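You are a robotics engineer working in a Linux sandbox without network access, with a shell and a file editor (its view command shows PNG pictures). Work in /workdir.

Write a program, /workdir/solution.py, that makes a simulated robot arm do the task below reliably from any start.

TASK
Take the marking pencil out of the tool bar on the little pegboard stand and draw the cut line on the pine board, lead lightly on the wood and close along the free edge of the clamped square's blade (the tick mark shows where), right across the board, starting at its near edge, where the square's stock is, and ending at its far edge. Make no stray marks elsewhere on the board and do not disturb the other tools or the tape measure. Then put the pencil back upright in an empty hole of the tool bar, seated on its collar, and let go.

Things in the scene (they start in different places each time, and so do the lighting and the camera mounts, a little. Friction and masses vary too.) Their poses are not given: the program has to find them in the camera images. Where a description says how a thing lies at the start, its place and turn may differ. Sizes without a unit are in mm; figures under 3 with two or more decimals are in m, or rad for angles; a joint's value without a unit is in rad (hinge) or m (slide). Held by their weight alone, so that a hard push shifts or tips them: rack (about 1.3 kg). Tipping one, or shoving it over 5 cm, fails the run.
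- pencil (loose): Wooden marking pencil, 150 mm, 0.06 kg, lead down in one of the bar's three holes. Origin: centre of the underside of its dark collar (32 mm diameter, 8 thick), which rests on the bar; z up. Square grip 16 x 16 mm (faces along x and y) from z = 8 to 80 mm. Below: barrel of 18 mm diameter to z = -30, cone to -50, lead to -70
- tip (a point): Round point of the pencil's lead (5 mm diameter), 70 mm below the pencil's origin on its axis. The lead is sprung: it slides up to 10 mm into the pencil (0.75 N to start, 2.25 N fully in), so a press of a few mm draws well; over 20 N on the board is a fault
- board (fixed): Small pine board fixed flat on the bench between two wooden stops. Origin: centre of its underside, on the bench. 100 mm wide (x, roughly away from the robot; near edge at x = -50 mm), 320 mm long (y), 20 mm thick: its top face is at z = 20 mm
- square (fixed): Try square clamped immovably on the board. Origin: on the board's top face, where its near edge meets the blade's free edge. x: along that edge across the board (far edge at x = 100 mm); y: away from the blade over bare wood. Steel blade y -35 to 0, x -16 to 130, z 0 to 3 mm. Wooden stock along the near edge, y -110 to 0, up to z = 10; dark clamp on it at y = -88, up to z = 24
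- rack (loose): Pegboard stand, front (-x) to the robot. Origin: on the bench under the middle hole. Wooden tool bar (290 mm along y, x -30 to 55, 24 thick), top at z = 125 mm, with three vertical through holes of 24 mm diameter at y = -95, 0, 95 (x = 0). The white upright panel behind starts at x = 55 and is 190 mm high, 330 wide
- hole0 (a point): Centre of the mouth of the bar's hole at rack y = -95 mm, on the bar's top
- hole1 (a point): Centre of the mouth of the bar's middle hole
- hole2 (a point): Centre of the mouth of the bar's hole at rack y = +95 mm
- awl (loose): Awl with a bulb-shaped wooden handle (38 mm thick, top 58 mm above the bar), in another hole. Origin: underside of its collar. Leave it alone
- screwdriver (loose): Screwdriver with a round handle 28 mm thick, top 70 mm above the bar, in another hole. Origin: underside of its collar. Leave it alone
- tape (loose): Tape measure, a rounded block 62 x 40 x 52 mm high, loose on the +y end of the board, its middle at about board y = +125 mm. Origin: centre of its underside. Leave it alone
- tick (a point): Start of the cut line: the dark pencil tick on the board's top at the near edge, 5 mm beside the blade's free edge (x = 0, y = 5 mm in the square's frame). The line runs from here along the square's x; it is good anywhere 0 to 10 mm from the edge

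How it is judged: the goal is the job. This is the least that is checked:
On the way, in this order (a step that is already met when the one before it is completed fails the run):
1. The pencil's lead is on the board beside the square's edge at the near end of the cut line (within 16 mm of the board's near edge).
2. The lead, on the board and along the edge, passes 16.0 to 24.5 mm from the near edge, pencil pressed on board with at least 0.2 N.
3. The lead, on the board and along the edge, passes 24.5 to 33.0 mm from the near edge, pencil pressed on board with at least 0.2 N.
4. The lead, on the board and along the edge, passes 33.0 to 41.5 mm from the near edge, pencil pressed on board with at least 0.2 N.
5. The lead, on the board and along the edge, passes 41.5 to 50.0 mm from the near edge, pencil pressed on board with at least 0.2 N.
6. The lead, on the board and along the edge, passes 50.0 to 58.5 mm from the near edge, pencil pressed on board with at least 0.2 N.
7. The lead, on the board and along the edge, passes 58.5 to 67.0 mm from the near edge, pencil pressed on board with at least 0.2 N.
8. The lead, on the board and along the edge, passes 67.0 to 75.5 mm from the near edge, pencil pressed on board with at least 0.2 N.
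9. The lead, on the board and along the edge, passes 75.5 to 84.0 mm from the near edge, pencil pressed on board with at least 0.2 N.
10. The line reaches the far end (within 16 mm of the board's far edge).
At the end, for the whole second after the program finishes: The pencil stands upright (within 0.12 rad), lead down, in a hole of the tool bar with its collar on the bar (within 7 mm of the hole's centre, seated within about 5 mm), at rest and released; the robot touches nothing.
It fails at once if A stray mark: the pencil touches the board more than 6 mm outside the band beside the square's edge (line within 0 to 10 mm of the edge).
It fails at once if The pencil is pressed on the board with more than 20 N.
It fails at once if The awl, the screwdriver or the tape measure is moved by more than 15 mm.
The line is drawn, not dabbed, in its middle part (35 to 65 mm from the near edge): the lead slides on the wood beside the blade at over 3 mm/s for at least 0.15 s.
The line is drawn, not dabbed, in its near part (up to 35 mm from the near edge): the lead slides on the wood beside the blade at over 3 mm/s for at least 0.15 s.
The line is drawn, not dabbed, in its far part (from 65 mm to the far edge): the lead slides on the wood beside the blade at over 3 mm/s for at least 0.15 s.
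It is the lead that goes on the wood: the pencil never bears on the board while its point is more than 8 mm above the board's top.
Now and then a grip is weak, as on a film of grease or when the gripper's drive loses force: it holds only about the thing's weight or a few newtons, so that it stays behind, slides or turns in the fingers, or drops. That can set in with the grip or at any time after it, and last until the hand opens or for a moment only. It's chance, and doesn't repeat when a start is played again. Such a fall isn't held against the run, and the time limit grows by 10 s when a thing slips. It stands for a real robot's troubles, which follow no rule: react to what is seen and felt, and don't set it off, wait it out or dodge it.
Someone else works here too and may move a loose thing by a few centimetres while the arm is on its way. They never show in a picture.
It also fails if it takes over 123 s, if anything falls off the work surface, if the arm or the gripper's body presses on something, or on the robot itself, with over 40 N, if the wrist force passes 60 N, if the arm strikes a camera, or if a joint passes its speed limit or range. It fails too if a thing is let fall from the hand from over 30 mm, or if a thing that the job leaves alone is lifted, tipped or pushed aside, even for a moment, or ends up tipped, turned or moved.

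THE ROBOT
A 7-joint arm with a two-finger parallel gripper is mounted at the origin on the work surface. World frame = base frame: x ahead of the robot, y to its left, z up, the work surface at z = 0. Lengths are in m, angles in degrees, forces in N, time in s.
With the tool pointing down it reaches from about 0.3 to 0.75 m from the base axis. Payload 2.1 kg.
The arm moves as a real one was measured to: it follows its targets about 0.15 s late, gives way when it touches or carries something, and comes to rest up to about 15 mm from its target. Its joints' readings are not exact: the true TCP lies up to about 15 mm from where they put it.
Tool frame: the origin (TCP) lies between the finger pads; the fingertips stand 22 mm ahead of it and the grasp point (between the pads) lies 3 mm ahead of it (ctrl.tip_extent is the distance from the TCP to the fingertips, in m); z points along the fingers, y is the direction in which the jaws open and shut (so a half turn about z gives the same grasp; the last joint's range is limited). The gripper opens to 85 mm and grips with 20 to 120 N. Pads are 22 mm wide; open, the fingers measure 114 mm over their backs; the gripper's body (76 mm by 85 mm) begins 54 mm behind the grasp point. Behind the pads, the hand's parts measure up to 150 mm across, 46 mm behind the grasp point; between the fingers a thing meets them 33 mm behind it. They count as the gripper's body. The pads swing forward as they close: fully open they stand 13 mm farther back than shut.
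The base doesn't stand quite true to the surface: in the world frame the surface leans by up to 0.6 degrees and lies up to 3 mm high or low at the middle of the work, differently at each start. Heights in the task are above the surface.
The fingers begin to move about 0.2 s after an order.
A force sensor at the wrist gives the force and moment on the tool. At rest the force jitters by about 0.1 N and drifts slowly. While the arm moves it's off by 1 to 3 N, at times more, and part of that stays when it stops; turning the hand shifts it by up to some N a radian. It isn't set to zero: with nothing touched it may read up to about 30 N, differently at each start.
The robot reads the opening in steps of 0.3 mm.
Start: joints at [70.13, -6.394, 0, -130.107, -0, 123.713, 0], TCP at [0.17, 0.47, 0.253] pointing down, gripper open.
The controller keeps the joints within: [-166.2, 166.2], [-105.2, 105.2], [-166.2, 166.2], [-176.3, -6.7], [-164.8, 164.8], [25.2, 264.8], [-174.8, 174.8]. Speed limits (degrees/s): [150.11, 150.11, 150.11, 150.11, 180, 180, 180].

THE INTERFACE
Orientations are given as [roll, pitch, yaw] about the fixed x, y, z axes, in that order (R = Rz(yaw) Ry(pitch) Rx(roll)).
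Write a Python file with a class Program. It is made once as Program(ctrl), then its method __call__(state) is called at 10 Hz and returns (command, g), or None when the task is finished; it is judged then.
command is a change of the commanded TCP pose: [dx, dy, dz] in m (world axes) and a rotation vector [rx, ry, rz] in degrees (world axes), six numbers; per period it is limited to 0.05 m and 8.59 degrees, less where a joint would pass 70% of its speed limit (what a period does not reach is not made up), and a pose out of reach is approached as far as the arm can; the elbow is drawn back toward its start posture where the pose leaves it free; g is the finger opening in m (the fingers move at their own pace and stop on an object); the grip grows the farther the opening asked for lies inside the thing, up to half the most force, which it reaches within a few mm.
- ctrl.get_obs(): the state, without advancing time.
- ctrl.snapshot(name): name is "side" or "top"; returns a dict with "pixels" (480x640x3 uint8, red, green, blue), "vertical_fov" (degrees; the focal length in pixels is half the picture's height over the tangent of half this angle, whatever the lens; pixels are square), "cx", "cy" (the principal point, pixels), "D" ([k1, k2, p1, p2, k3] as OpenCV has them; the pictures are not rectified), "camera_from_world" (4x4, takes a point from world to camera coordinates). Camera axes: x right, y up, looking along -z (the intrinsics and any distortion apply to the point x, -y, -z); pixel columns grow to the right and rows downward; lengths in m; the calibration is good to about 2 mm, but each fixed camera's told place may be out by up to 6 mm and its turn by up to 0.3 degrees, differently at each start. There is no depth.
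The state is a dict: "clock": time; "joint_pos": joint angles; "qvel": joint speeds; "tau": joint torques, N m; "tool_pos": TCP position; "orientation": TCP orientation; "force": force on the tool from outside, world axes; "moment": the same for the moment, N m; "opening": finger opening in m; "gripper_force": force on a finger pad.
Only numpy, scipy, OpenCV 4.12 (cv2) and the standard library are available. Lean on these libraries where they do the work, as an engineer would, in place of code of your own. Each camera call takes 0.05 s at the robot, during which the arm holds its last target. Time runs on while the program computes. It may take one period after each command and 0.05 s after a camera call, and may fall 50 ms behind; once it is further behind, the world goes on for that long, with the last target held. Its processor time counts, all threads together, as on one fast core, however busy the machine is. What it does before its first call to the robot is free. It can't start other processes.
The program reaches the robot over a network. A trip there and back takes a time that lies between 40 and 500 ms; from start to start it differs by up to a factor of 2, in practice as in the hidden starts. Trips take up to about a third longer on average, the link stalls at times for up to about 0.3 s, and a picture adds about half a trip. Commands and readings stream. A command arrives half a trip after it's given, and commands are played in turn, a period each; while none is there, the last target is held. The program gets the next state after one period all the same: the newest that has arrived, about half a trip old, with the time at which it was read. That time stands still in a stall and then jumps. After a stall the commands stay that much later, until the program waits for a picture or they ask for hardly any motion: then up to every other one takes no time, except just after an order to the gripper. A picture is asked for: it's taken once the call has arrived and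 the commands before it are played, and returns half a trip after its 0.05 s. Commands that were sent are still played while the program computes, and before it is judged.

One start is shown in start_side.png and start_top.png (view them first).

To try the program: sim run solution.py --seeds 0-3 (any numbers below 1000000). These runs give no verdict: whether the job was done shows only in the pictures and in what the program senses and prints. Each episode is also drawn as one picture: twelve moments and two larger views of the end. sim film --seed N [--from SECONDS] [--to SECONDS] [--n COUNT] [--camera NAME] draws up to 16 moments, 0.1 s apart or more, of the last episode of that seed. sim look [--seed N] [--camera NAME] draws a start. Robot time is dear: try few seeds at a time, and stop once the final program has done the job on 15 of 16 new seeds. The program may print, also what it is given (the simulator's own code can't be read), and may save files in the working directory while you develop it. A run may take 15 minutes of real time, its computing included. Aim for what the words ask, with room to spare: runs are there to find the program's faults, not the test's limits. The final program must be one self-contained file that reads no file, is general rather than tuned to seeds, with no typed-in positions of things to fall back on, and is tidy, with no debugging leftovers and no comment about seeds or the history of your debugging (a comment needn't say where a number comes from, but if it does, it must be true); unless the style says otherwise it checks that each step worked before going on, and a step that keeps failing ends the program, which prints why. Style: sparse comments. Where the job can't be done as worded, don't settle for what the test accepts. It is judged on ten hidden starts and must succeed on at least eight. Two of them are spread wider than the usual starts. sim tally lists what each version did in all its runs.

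View /workdir/start_side.png

View /workdir/start_top.png

```bash
cd /workdir; ls -la; sim --help; sim run --help; sim look --help; sim film --help; nproc; python3 -c "import numpy,scipy,cv2;print(numpy.__version__,scipy.__version__,cv2.__version__)"
```

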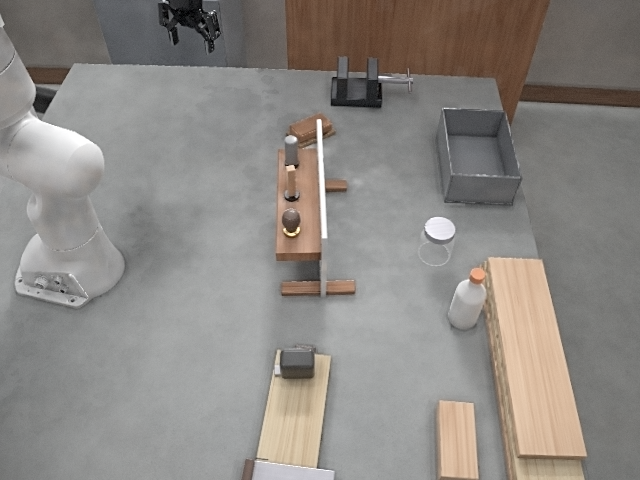

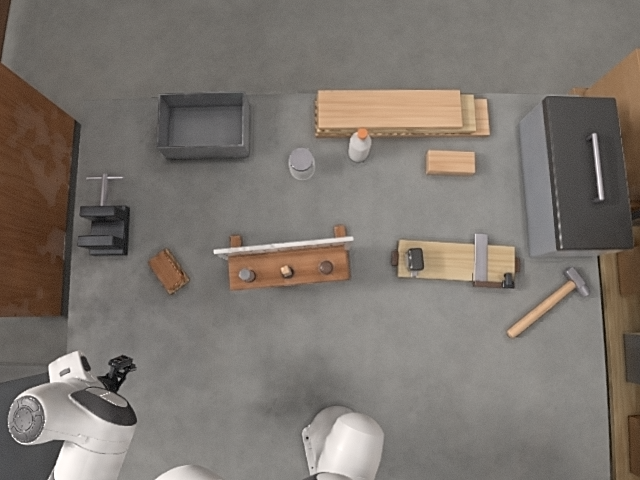

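```text
total 780
drwxr-xr-x  3 agent agent   4096 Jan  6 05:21 .
drwxr-xr-x 23 root  root    4096 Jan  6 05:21 ..
drwxr-xr-x  2 agent agent   4096 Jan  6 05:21 pics
-rw-r--r--  1 agent agent 378221 Jan  1  1970 start_side.png
-rw-r--r--  1 agent agent 404375 Jan  1  1970 start_top.png
usage: sim [-h] {run,look,film,tally} ...

positional arguments:
  {run,look,film,tally}

options:
  -h, --help            show this help message and exit
usage: sim run [-h] [--seeds SEEDS] [--film] program

positional arguments:
  program

options:
  -h, --help     show this help message and exit
  --seeds SEEDS
  --film
usage: sim look [-h] [--seed SEED] [--camera CAMERA]

options:
  -h, --help       show this help message and exit
  --seed SEED
  --camera CAMERA
usage: sim film [-h] [--seed SEED] [--from START] [--to STOP] [--n N]
                [--camera CAMERA]

options:
  -h, --help       show this help message and exit
  --seed SEED
  --from START
  --to STOP
  --n N
  --camera CAMERA
4
2.3.5 1.16.1 4.12.0
```

```bash
cd /workdir; for s in 0 1 2 3 4 5; do sim look --seed $s; done; ls -la pics; sim tally
```

```text
picture: /workdir/pics/look_1.png
picture: /workdir/pics/look_2.png
picture: /workdir/pics/look_3.png
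picture: /workdir/pics/look_4.png
picture: /workdir/pics/look_5.png
picture: /workdir/pics/look_6.png
total 2292
drwxr-xr-x 2 agent agent   4096 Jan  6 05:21 .
drwxr-xr-x 3 agent agent   4096 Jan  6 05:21 ..
-rw-r--r-- 1 agent agent 394290 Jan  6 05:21 look_1.png
-rw-r--r-- 1 agent agent 392710 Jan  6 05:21 look_2.png
-rw-r--r-- 1 agent agent 381660 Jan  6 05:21 look_3.png
-rw-r--r-- 1 agent agent 382867 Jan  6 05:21 look_4.png
-rw-r--r-- 1 agent agent 384649 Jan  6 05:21 look_5.png
-rw-r--r-- 1 agent agent 391676 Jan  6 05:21 look_6.png
no runs yet
```

```bash
cd /workdir; for s in 0 1 2 3 4 5; do sim look --seed $s --camera top; done; python3 -c "
import cv2,numpy as np
a=[cv2.imread(f'pics/look_{i}.png') for i in range(1,13)]
print(a[0].shape)
cv2.imwrite('m1.png',np.vstack([np.hstack(a[0:3]),np.hstack(a[3:6])]))
cv2.imwrite('m2.png',np.vstack([np.hstack(a[6:9]),np.hstack(a[9:12])]))
"; sim look --camera foo
```

View /workdir/m1.png

View /workdir/m2.png

```text
picture: /workdir/pics/look_7.png
picture: /workdir/pics/look_8.png
picture: /workdir/pics/look_9.png
picture: /workdir/pics/look_10.png
picture: /workdir/pics/look_11.png
picture: /workdir/pics/look_12.png
(480, 640, 3)
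refused: cameras: side, top
```

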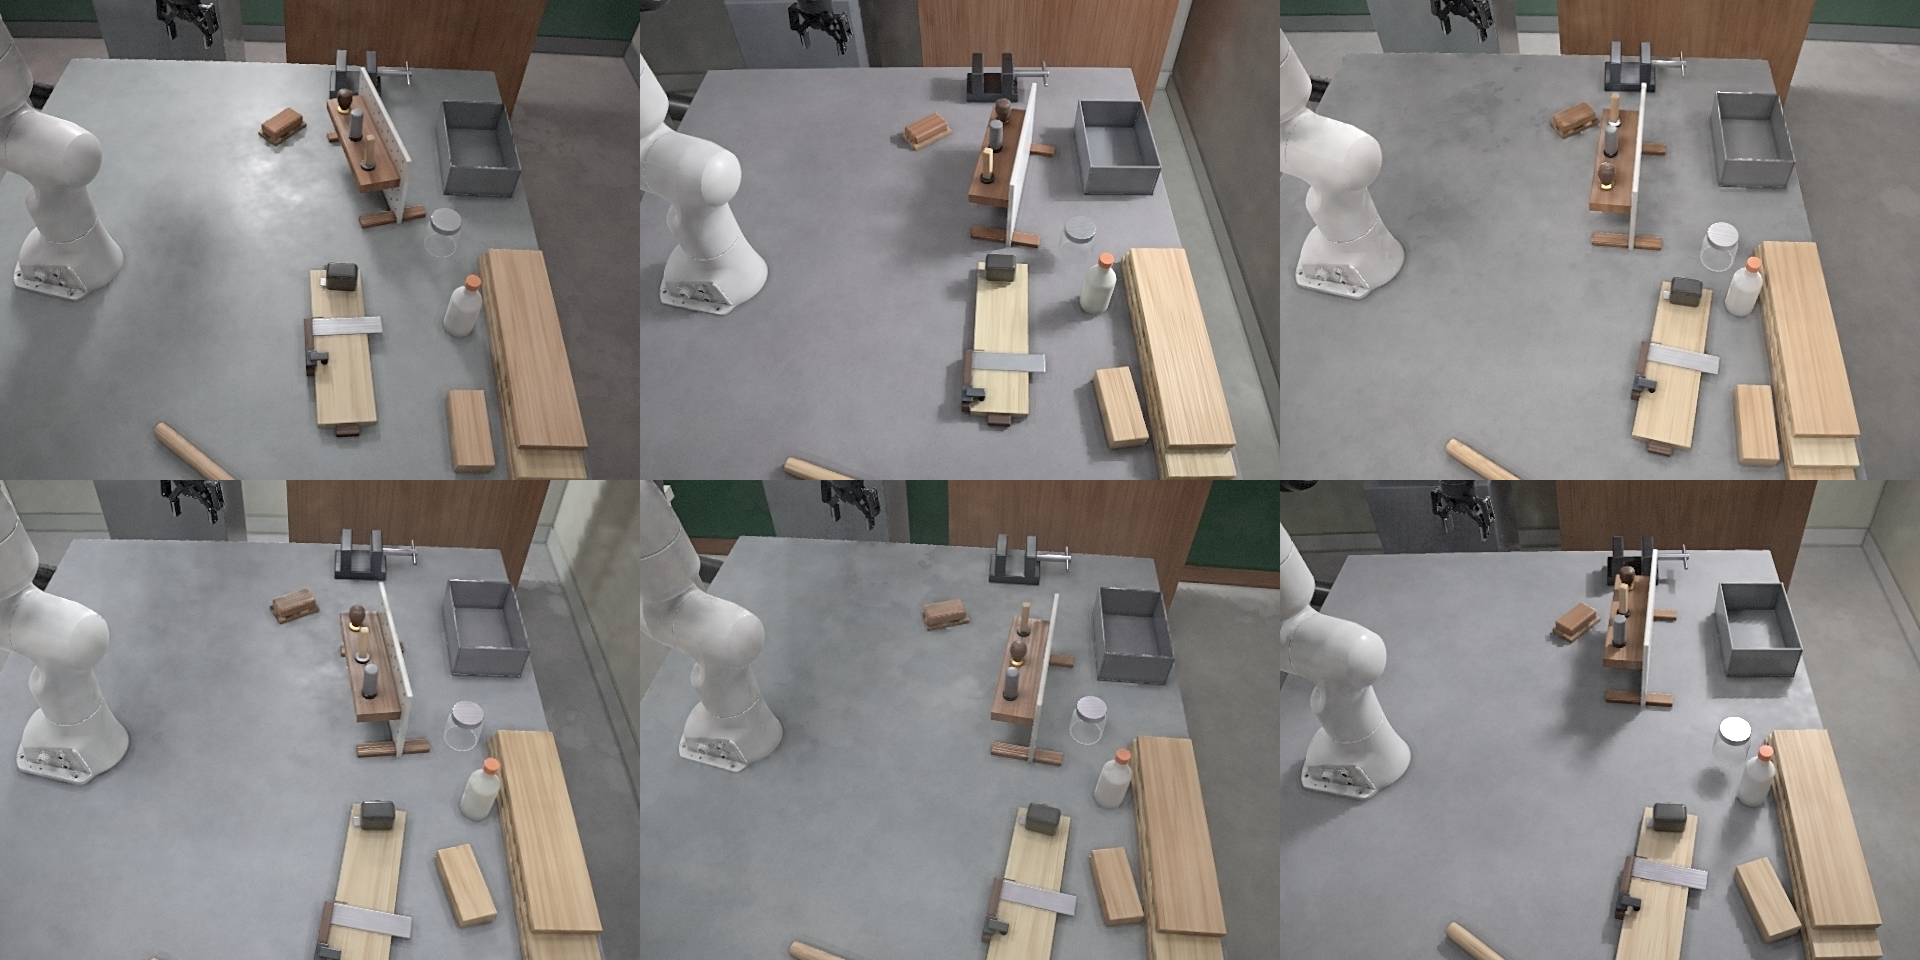

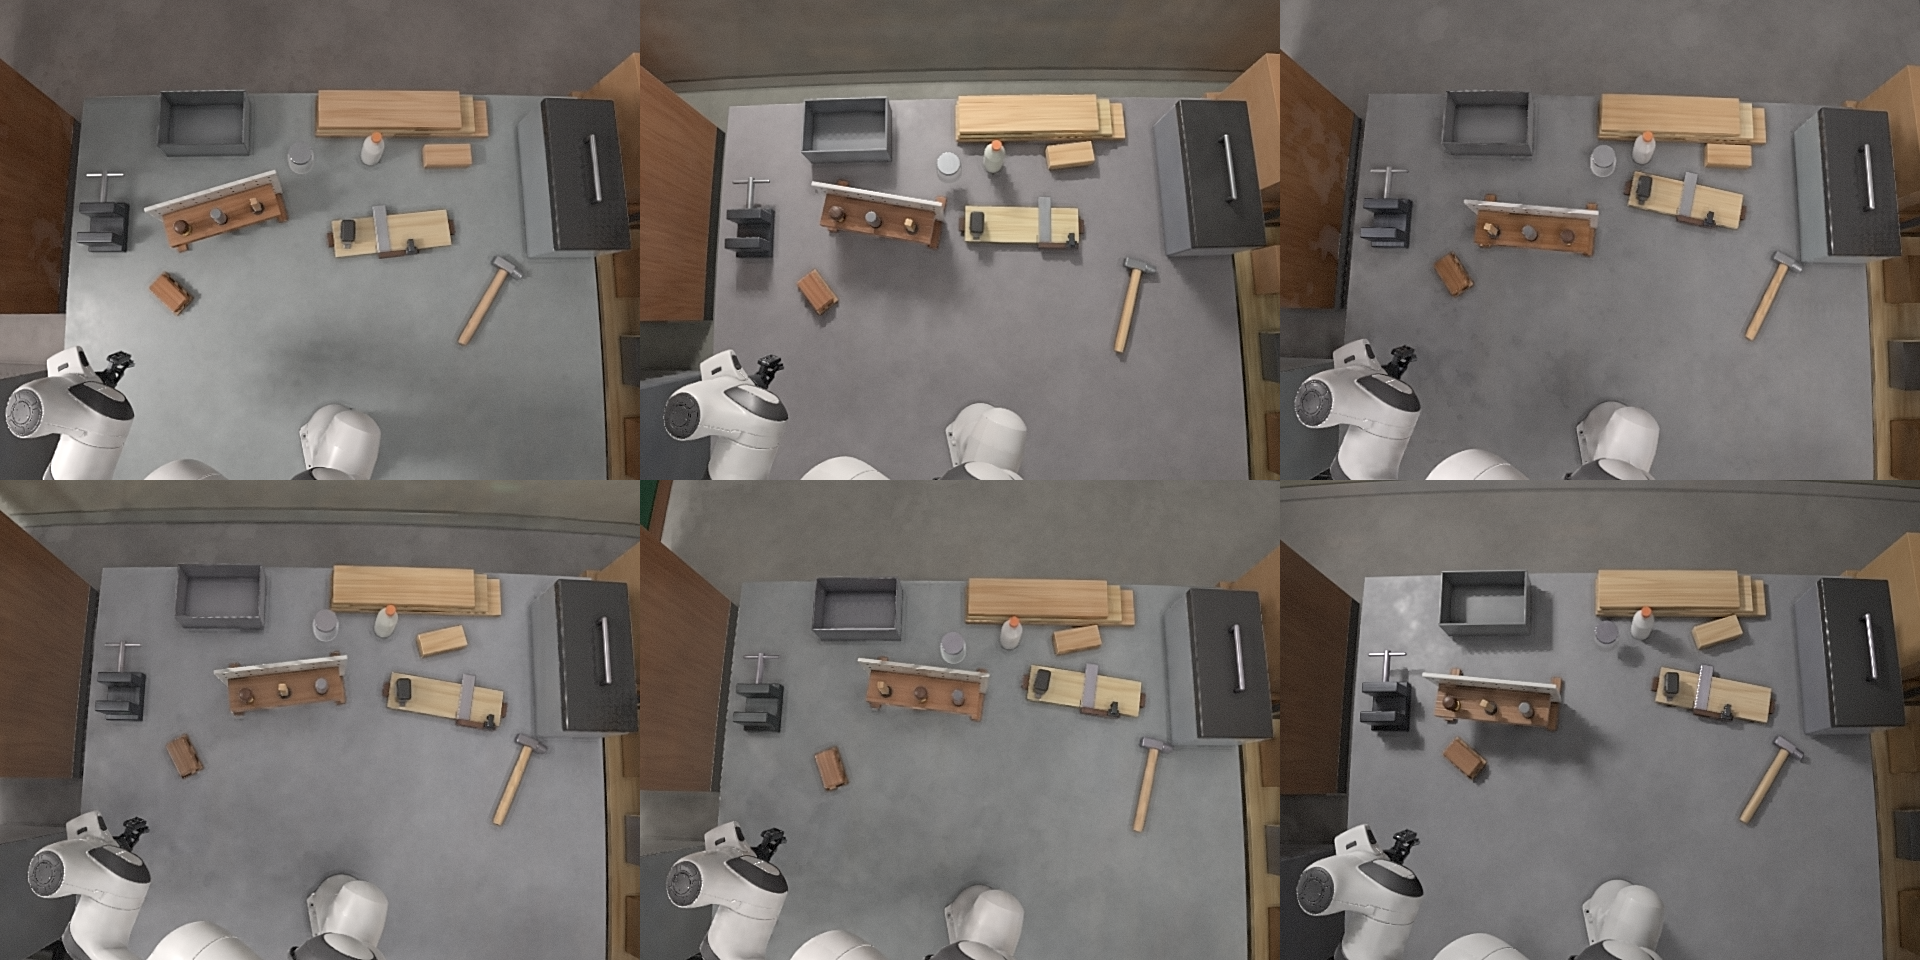

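```bash
cd /workdir; mkdir -p data; cat > probe0.py <<'E'
import numpy as np, pickle, time, hashlib
class Program:
    def __init__(s,ctrl):
        s.c=ctrl
    def __call__(s,st):
        d={n:s.c.snapshot(n) for n in('side','top')}
        d['top2']=s.c.snapshot('top'); d['side2']=s.c.snapshot('side')
        d['st']=st; st2=s.c.get_obs()
        h=hashlib.md5(d['top']['camera_from_world'].tobytes() if hasattr(d['top']['camera_from_world'],'tobytes') else str(d['top']['camera_from_world']).encode()).hexdigest()[:6]
        pickle.dump(d,open(f'data/s_{h}.pkl','wb'))
        np.set_printoptions(precision=4,suppress=True)
        print('ID',h,st,st2['clock'],s.c.tip_extent,[a for a in dir(s.c) if a[0]!='_'])
        for n in('side','top'):
            print({k:v for k,v in d[n].items() if k!='pixels'}, np.linalg.inv(d[n]['camera_from_world'])[:3,3])
        return None
E
time sim run probe0.py --seeds 0-5; ls data pics
```

```text
seed 0: ran (3.1 s)
  peaks (forces smoothed over 0.04 s; joint_speed as a share of its limit): {'wrist_N': 0.06, 'joint_speed': 0.0}
  printed:
    ID daa4d2 {'clock': 0.0, 'joint_pos': array([  70.1299,   -6.0893,    0.0008, -130.0686,   -0.    ,  123.7213,
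              0.0003]), 'qvel': array([-0.0462, -0.0284, -0.0576, -0.0047,  0.0254,  0.0611,  0.007 ]), 'tau': array([ -0.1064, -28.1988,  -0.1553,  23.4877,   0.6567,   2.5486,
            -0.0432]), 'tool_pos': array([0.1699, 0.4701, 0.251 ]), 'orientation': array([179.9999,   0.2579,  70.1304]), 'force': array([ 2.5691,  4.8361, -8.0939]), 'moment': array([ 0.1167, -0.1585, -0.0595]), 'gripper_force': 0.0, 'opening': 0.085428} 1.675 0.022 ['PlanningError', 'get_obs', 'snapshot', 'tip_extent']
    {'vertical_fov': 45.10525058925139, 'cx': 324.17982435990984, 'cy': 229.55204014995863, 'D': array([-0.0718,  0.    ,  0.    ,  0.    ,  0.    ]), 'camera_from_world': array([[ 0.999 ,  0.045 ,  0.005 , -0.4915],
           [-0.0374,  0.758 ,  0.6512, -0.0746],
           [ 0.0255, -0.6507,  0.7589, -1.2006],
           [ 0.    ,  0.    ,  0.    ,  1.    ]])} [ 0.5188 -0.7026  0.9622]
    {'vertical_fov': 56.540922204433436, 'cx': 321.0958836831005, 'cy': 245.2530558439559, 'D': array([-0.0824,  0.    ,  0.    ,  0.    ,  0.    ]), 'camera_from_world': array([[-0.0073, -1.    , -0.0037,  0.0384],
           [ 0.9899, -0.0078,  0.1418, -0.4985],
           [-0.1418, -0.0026,  0.9899, -1.1718],
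           [ 0.    ,  0.    ,  0.    ,  1.    ]])} [0.3275 0.0315 1.2308]
seed 1: ran (3.27 s)
  peaks (forces smoothed over 0.04 s; joint_speed as a share of its limit): {'wrist_N': 0.06, 'joint_speed': 0.0}
  printed:
    ID e7d12c {'clock': 0.0, 'joint_pos': array([  70.1301,   -6.0882,    0.0019, -130.0686,    0.    ,  123.722 ,
             -0.0001]), 'qvel': array([-0.0453,  0.0029,  0.04  ,  0.0264,  0.013 ,  0.0541,  0.0191]), 'tau': array([ -0.2612, -27.9293,  -0.3088,  23.628 ,   0.7058,   2.5872,
            -0.044 ]), 'tool_pos': array([0.1699, 0.4701, 0.251 ]), 'orientation': array([179.9998,   0.2584,  70.132 ]), 'force': array([ 0.6921, -4.6829, -2.0891]), 'moment': array([-0.0497,  0.0089, -0.0532]), 'gripper_force': 0.0, 'opening': 0.085428} 1.825 0.022 ['PlanningError', 'get_obs', 'snapshot', 'tip_extent']
    {'vertical_fov': 45.10525058925139, 'cx': 324.17982435990984, 'cy': 229.55204014995863, 'D': array([-0.0718,  0.    ,  0.    ,  0.    ,  0.    ]), 'camera_from_world': array([[ 0.9995,  0.0181, -0.0271, -0.4871],
           [ 0.0033,  0.7701,  0.6379, -0.1002],
           [ 0.0324, -0.6377,  0.7696, -1.2049],
           [ 0.    ,  0.    ,  0.    ,  1.    ]])} [ 0.5263 -0.6823  0.9781]
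    {'vertical_fov': 56.540922204433436, 'cx': 321.0958836831005, 'cy': 245.2530558439559, 'D': array([-0.0824,  0.    ,  0.    ,  0.    ,  0.    ]), 'camera_from_world': array([[-0.02  , -0.9998, -0.003 ,  0.0598],
           [ 0.9896, -0.0202,  0.1426, -0.4941],
           [-0.1426, -0.0002,  0.9898, -1.192 ],
           [ 0.    ,  0.    ,  0.    ,  1.    ]])} [0.3202 0.0496 1.2504]
seed 2: ran (3.49 s)
  peaks (forces smoothed over 0.04 s; joint_speed as a share of its limit): {'wrist_N': 0.04, 'joint_speed': 0.0}
  printed:
    ID 0020be {'clock': 0.0, 'joint_pos': array([  70.1303,   -6.0894,    0.0003, -130.0686,   -0.0002,  123.7219,
              0.    ]), 'qvel': array([ 0.0297,  0.0282,  0.0311, -0.0478,  0.0131,  0.0113, -0.0083]), 'tau': array([ -0.068 , -28.2437,  -0.1656,  23.4691,   0.6707,   2.5479,
            -0.1005]), 'tool_pos': array([0.1699, 0.4701, 0.251 ]), 'orientation': array([179.9998,   0.2574,  70.1307]), 'force': array([-0.193 , -1.7248, -6.9653]), 'moment': array([ 0.061 ,  0.1003, -0.0279]), 'gripper_force': 0.0, 'opening': 0.085428} 2.025 0.022 ['PlanningError', 'get_obs', 'snapshot', 'tip_extent']
    {'vertical_fov': 45.10525058925139, 'cx': 324.17982435990984, 'cy': 229.55204014995863, 'D': array([-0.0718,  0.    ,  0.    ,  0.    ,  0.    ]), 'camera_from_world': array([[ 0.9995,  0.0297,  0.0123, -0.5043],
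           [-0.0309,  0.7813,  0.6234, -0.0682],
           [ 0.0089, -0.6235,  0.7818, -1.2095],
           [ 0.    ,  0.    ,  0.    ,  1.    ]])} [ 0.5127 -0.6859  0.9943]
    {'vertical_fov': 56.540922204433436, 'cx': 321.0958836831005, 'cy': 245.2530558439559, 'D': array([-0.0824,  0.    ,  0.    ,  0.    ,  0.    ]), 'camera_from_world': array([[ 0.0144, -0.9997,  0.0201,  0.0274],
           [ 0.9889,  0.0173,  0.1477, -0.5017],
           [-0.148 ,  0.0178,  0.9888, -1.1935],
           [ 0.    ,  0.    ,  0.    ,  1.    ]])} [0.319  0.0572 1.2537]
seed 3: ran (2.68 s)
  peaks (forces smoothed over 0.04 s; joint_speed as a share of its limit): {'wrist_N': 0.04, 'joint_speed': 0.0}
  printed:
    ID e35a08 {'clock': 0.0, 'joint_pos': array([  70.1301,   -6.0893,   -0.    , -130.0686,    0.0003,  123.7217,
              0.0001]), 'qvel': array([ 0.0021,  0.0593, -0.0127, -0.0187,  0.0015, -0.0502,  0.0058]), 'tau': array([  0.2297, -28.1941,   0.1279,  23.4305,   0.6727,   2.5802,
            -0.0334]), 'tool_pos': array([0.1699, 0.4701, 0.251 ]), 'orientation': array([-179.9998,    0.2577,   70.1298]), 'force': array([2.3047, 0.0433, 0.3178]), 'moment': array([ 0.0004, -0.0343, -0.0207]), 'gripper_force': 0.0, 'opening': 0.085428} 1.275 0.022 ['PlanningError', 'get_obs', 'snapshot', 'tip_extent']
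    {'vertical_fov': 45.10525058925139, 'cx': 324.17982435990984, 'cy': 229.55204014995863, 'D': array([-0.0718,  0.    ,  0.    ,  0.    ,  0.    ]), 'camera_from_world': array([[ 0.9992,  0.0367,  0.0166, -0.4793],
           [-0.0389,  0.7695,  0.6375, -0.0728],
           [ 0.0107, -0.6376,  0.7703, -1.1758],
           [ 0.    ,  0.    ,  0.    ,  1.    ]])} [ 0.4886 -0.6761  0.9601]
    {'vertical_fov': 56.540922204433436, 'cx': 321.0958836831005, 'cy': 245.2530558439559, 'D': array([-0.0824,  0.    ,  0.    ,  0.    ,  0.    ]), 'camera_from_world': array([[ 0.0234, -0.9997, -0.0101,  0.0506],
           [ 0.9918,  0.0219,  0.1262, -0.4782],
           [-0.126 , -0.013 ,  0.9919, -1.2003],
           [ 0.    ,  0.    ,  0.    ,  1.    ]])} [0.3218 0.0455 1.2515]
seed 4: ran (2.93 s)
  peaks (forces smoothed over 0.04 s; joint_speed as a share of its limit): {'wrist_N': 0.05, 'joint_speed': 0.0}
  printed:
    ID a51396 {'clock': 0.0, 'joint_pos': array([  70.1301,   -6.0882,    0.0013, -130.0684,    0.0001,  123.7219,
             -0.0003]), 'qvel': array([-0.013 , -0.0249, -0.0346,  0.0186,  0.0175, -0.0251, -0.0061]), 'tau': array([ -0.1761, -28.0131,  -0.2984,  23.5777,   0.6487,   2.6407,
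            -0.1135]), 'tool_pos': array([0.1699, 0.4701, 0.251 ]), 'orientation': array([179.9999,   0.2582,  70.1317]), 'force': array([-5.7955, -0.5325, -1.7256]), 'moment': array([ 0.0125,  0.1738, -0.0566]), 'gripper_force': 0.0, 'opening': 0.085428} 1.4917 0.022 ['PlanningError', 'get_obs', 'snapshot', 'tip_extent']
    {'vertical_fov': 45.10525058925139, 'cx': 324.17982435990984, 'cy': 229.55204014995863, 'D': array([-0.0718,  0.    ,  0.    ,  0.    ,  0.    ]), 'camera_from_world': array([[ 0.9953,  0.0964, -0.0056, -0.4633],
           [-0.0703,  0.7634,  0.6421, -0.0614],
           [ 0.0662, -0.6387,  0.7666, -1.2521],
           [ 0.    ,  0.    ,  0.    ,  1.    ]])} [ 0.5397 -0.7083  0.9967]
    {'vertical_fov': 56.540922204433436, 'cx': 321.0958836831005, 'cy': 245.2530558439559, 'D': array([-0.0824,  0.    ,  0.    ,  0.    ,  0.    ]), 'camera_from_world': array([[ 0.0118, -0.9999, -0.0122,  0.0497],
           [ 0.9891,  0.0099,  0.1472, -0.5001],
           [-0.1471, -0.0139,  0.989 , -1.1954],
           [ 0.    ,  0.    ,  0.    ,  1.    ]])} [0.3182 0.0381 1.2566]
seed 5: ran (3.19 s)
  peaks (forces smoothed over 0.04 s; joint_speed as a share of its limit): {'wrist_N': 0.05, 'joint_speed': 0.0}
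  printed:
    ID 9ccc84 {'clock': 0.0, 'joint_pos': array([  70.1301,   -6.0897,    0.0008, -130.0689,    0.0001,  123.7214,
             -0.0003]), 'qvel': array([-0.0309, -0.0325,  0.0072, -0.0084,  0.035 , -0.0789, -0.0023]), 'tau': array([ -0.0925, -28.3217,  -0.1805,  23.3876,   0.6345,   2.533 ,
            -0.0214]), 'tool_pos': array([0.1699, 0.4701, 0.251 ]), 'orientation': array([-180.    ,    0.2579,   70.1312]), 'force': array([ 1.0643, -5.6728, -1.1245]), 'moment': array([-0.3314, -0.1081,  0.2463]), 'gripper_force': 0.0, 'opening': 0.085428} 1.75 0.022 ['PlanningError', 'get_obs', 'snapshot', 'tip_extent']
    {'vertical_fov': 45.10525058925139, 'cx': 324.17982435990984, 'cy': 229.55204014995863, 'D': array([-0.0718,  0.    ,  0.    ,  0.    ,  0.    ]), 'camera_from_world': array([[ 0.9998,  0.0111, -0.016 , -0.4779],
           [ 0.002 ,  0.7583,  0.6519, -0.1107],
           [ 0.0194, -0.6518,  0.7582, -1.2027],
           [ 0.    ,  0.    ,  0.    ,  1.    ]])} [ 0.5014 -0.6946  0.9764]
    {'vertical_fov': 56.540922204433436, 'cx': 321.0958836831005, 'cy': 245.2530558439559, 'D': array([-0.0824,  0.    ,  0.    ,  0.    ,  0.    ]), 'camera_from_world': array([[-0.0161, -0.9998,  0.0083,  0.045 ],
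           [ 0.9904, -0.0148,  0.1375, -0.4866],
           [-0.1374,  0.0104,  0.9905, -1.1842],
           [ 0.    ,  0.    ,  0.    ,  1.    ]])} [0.32   0.0501 1.2395]
6 run
data:
s_0020be.pkl
s_9ccc84.pkl
s_a51396.pkl
s_daa4d2.pkl
s_e35a08.pkl
s_e7d12c.pkl

pics:
look_1.png
look_10.png
look_11.png
look_12.png
look_2.png
look_3.png
look_4.png
look_5.png
look_6.png
look_7.png
look_8.png
look_9.png

real	0m8.132s
user	0m0.020s
sys	0m0.004s
```

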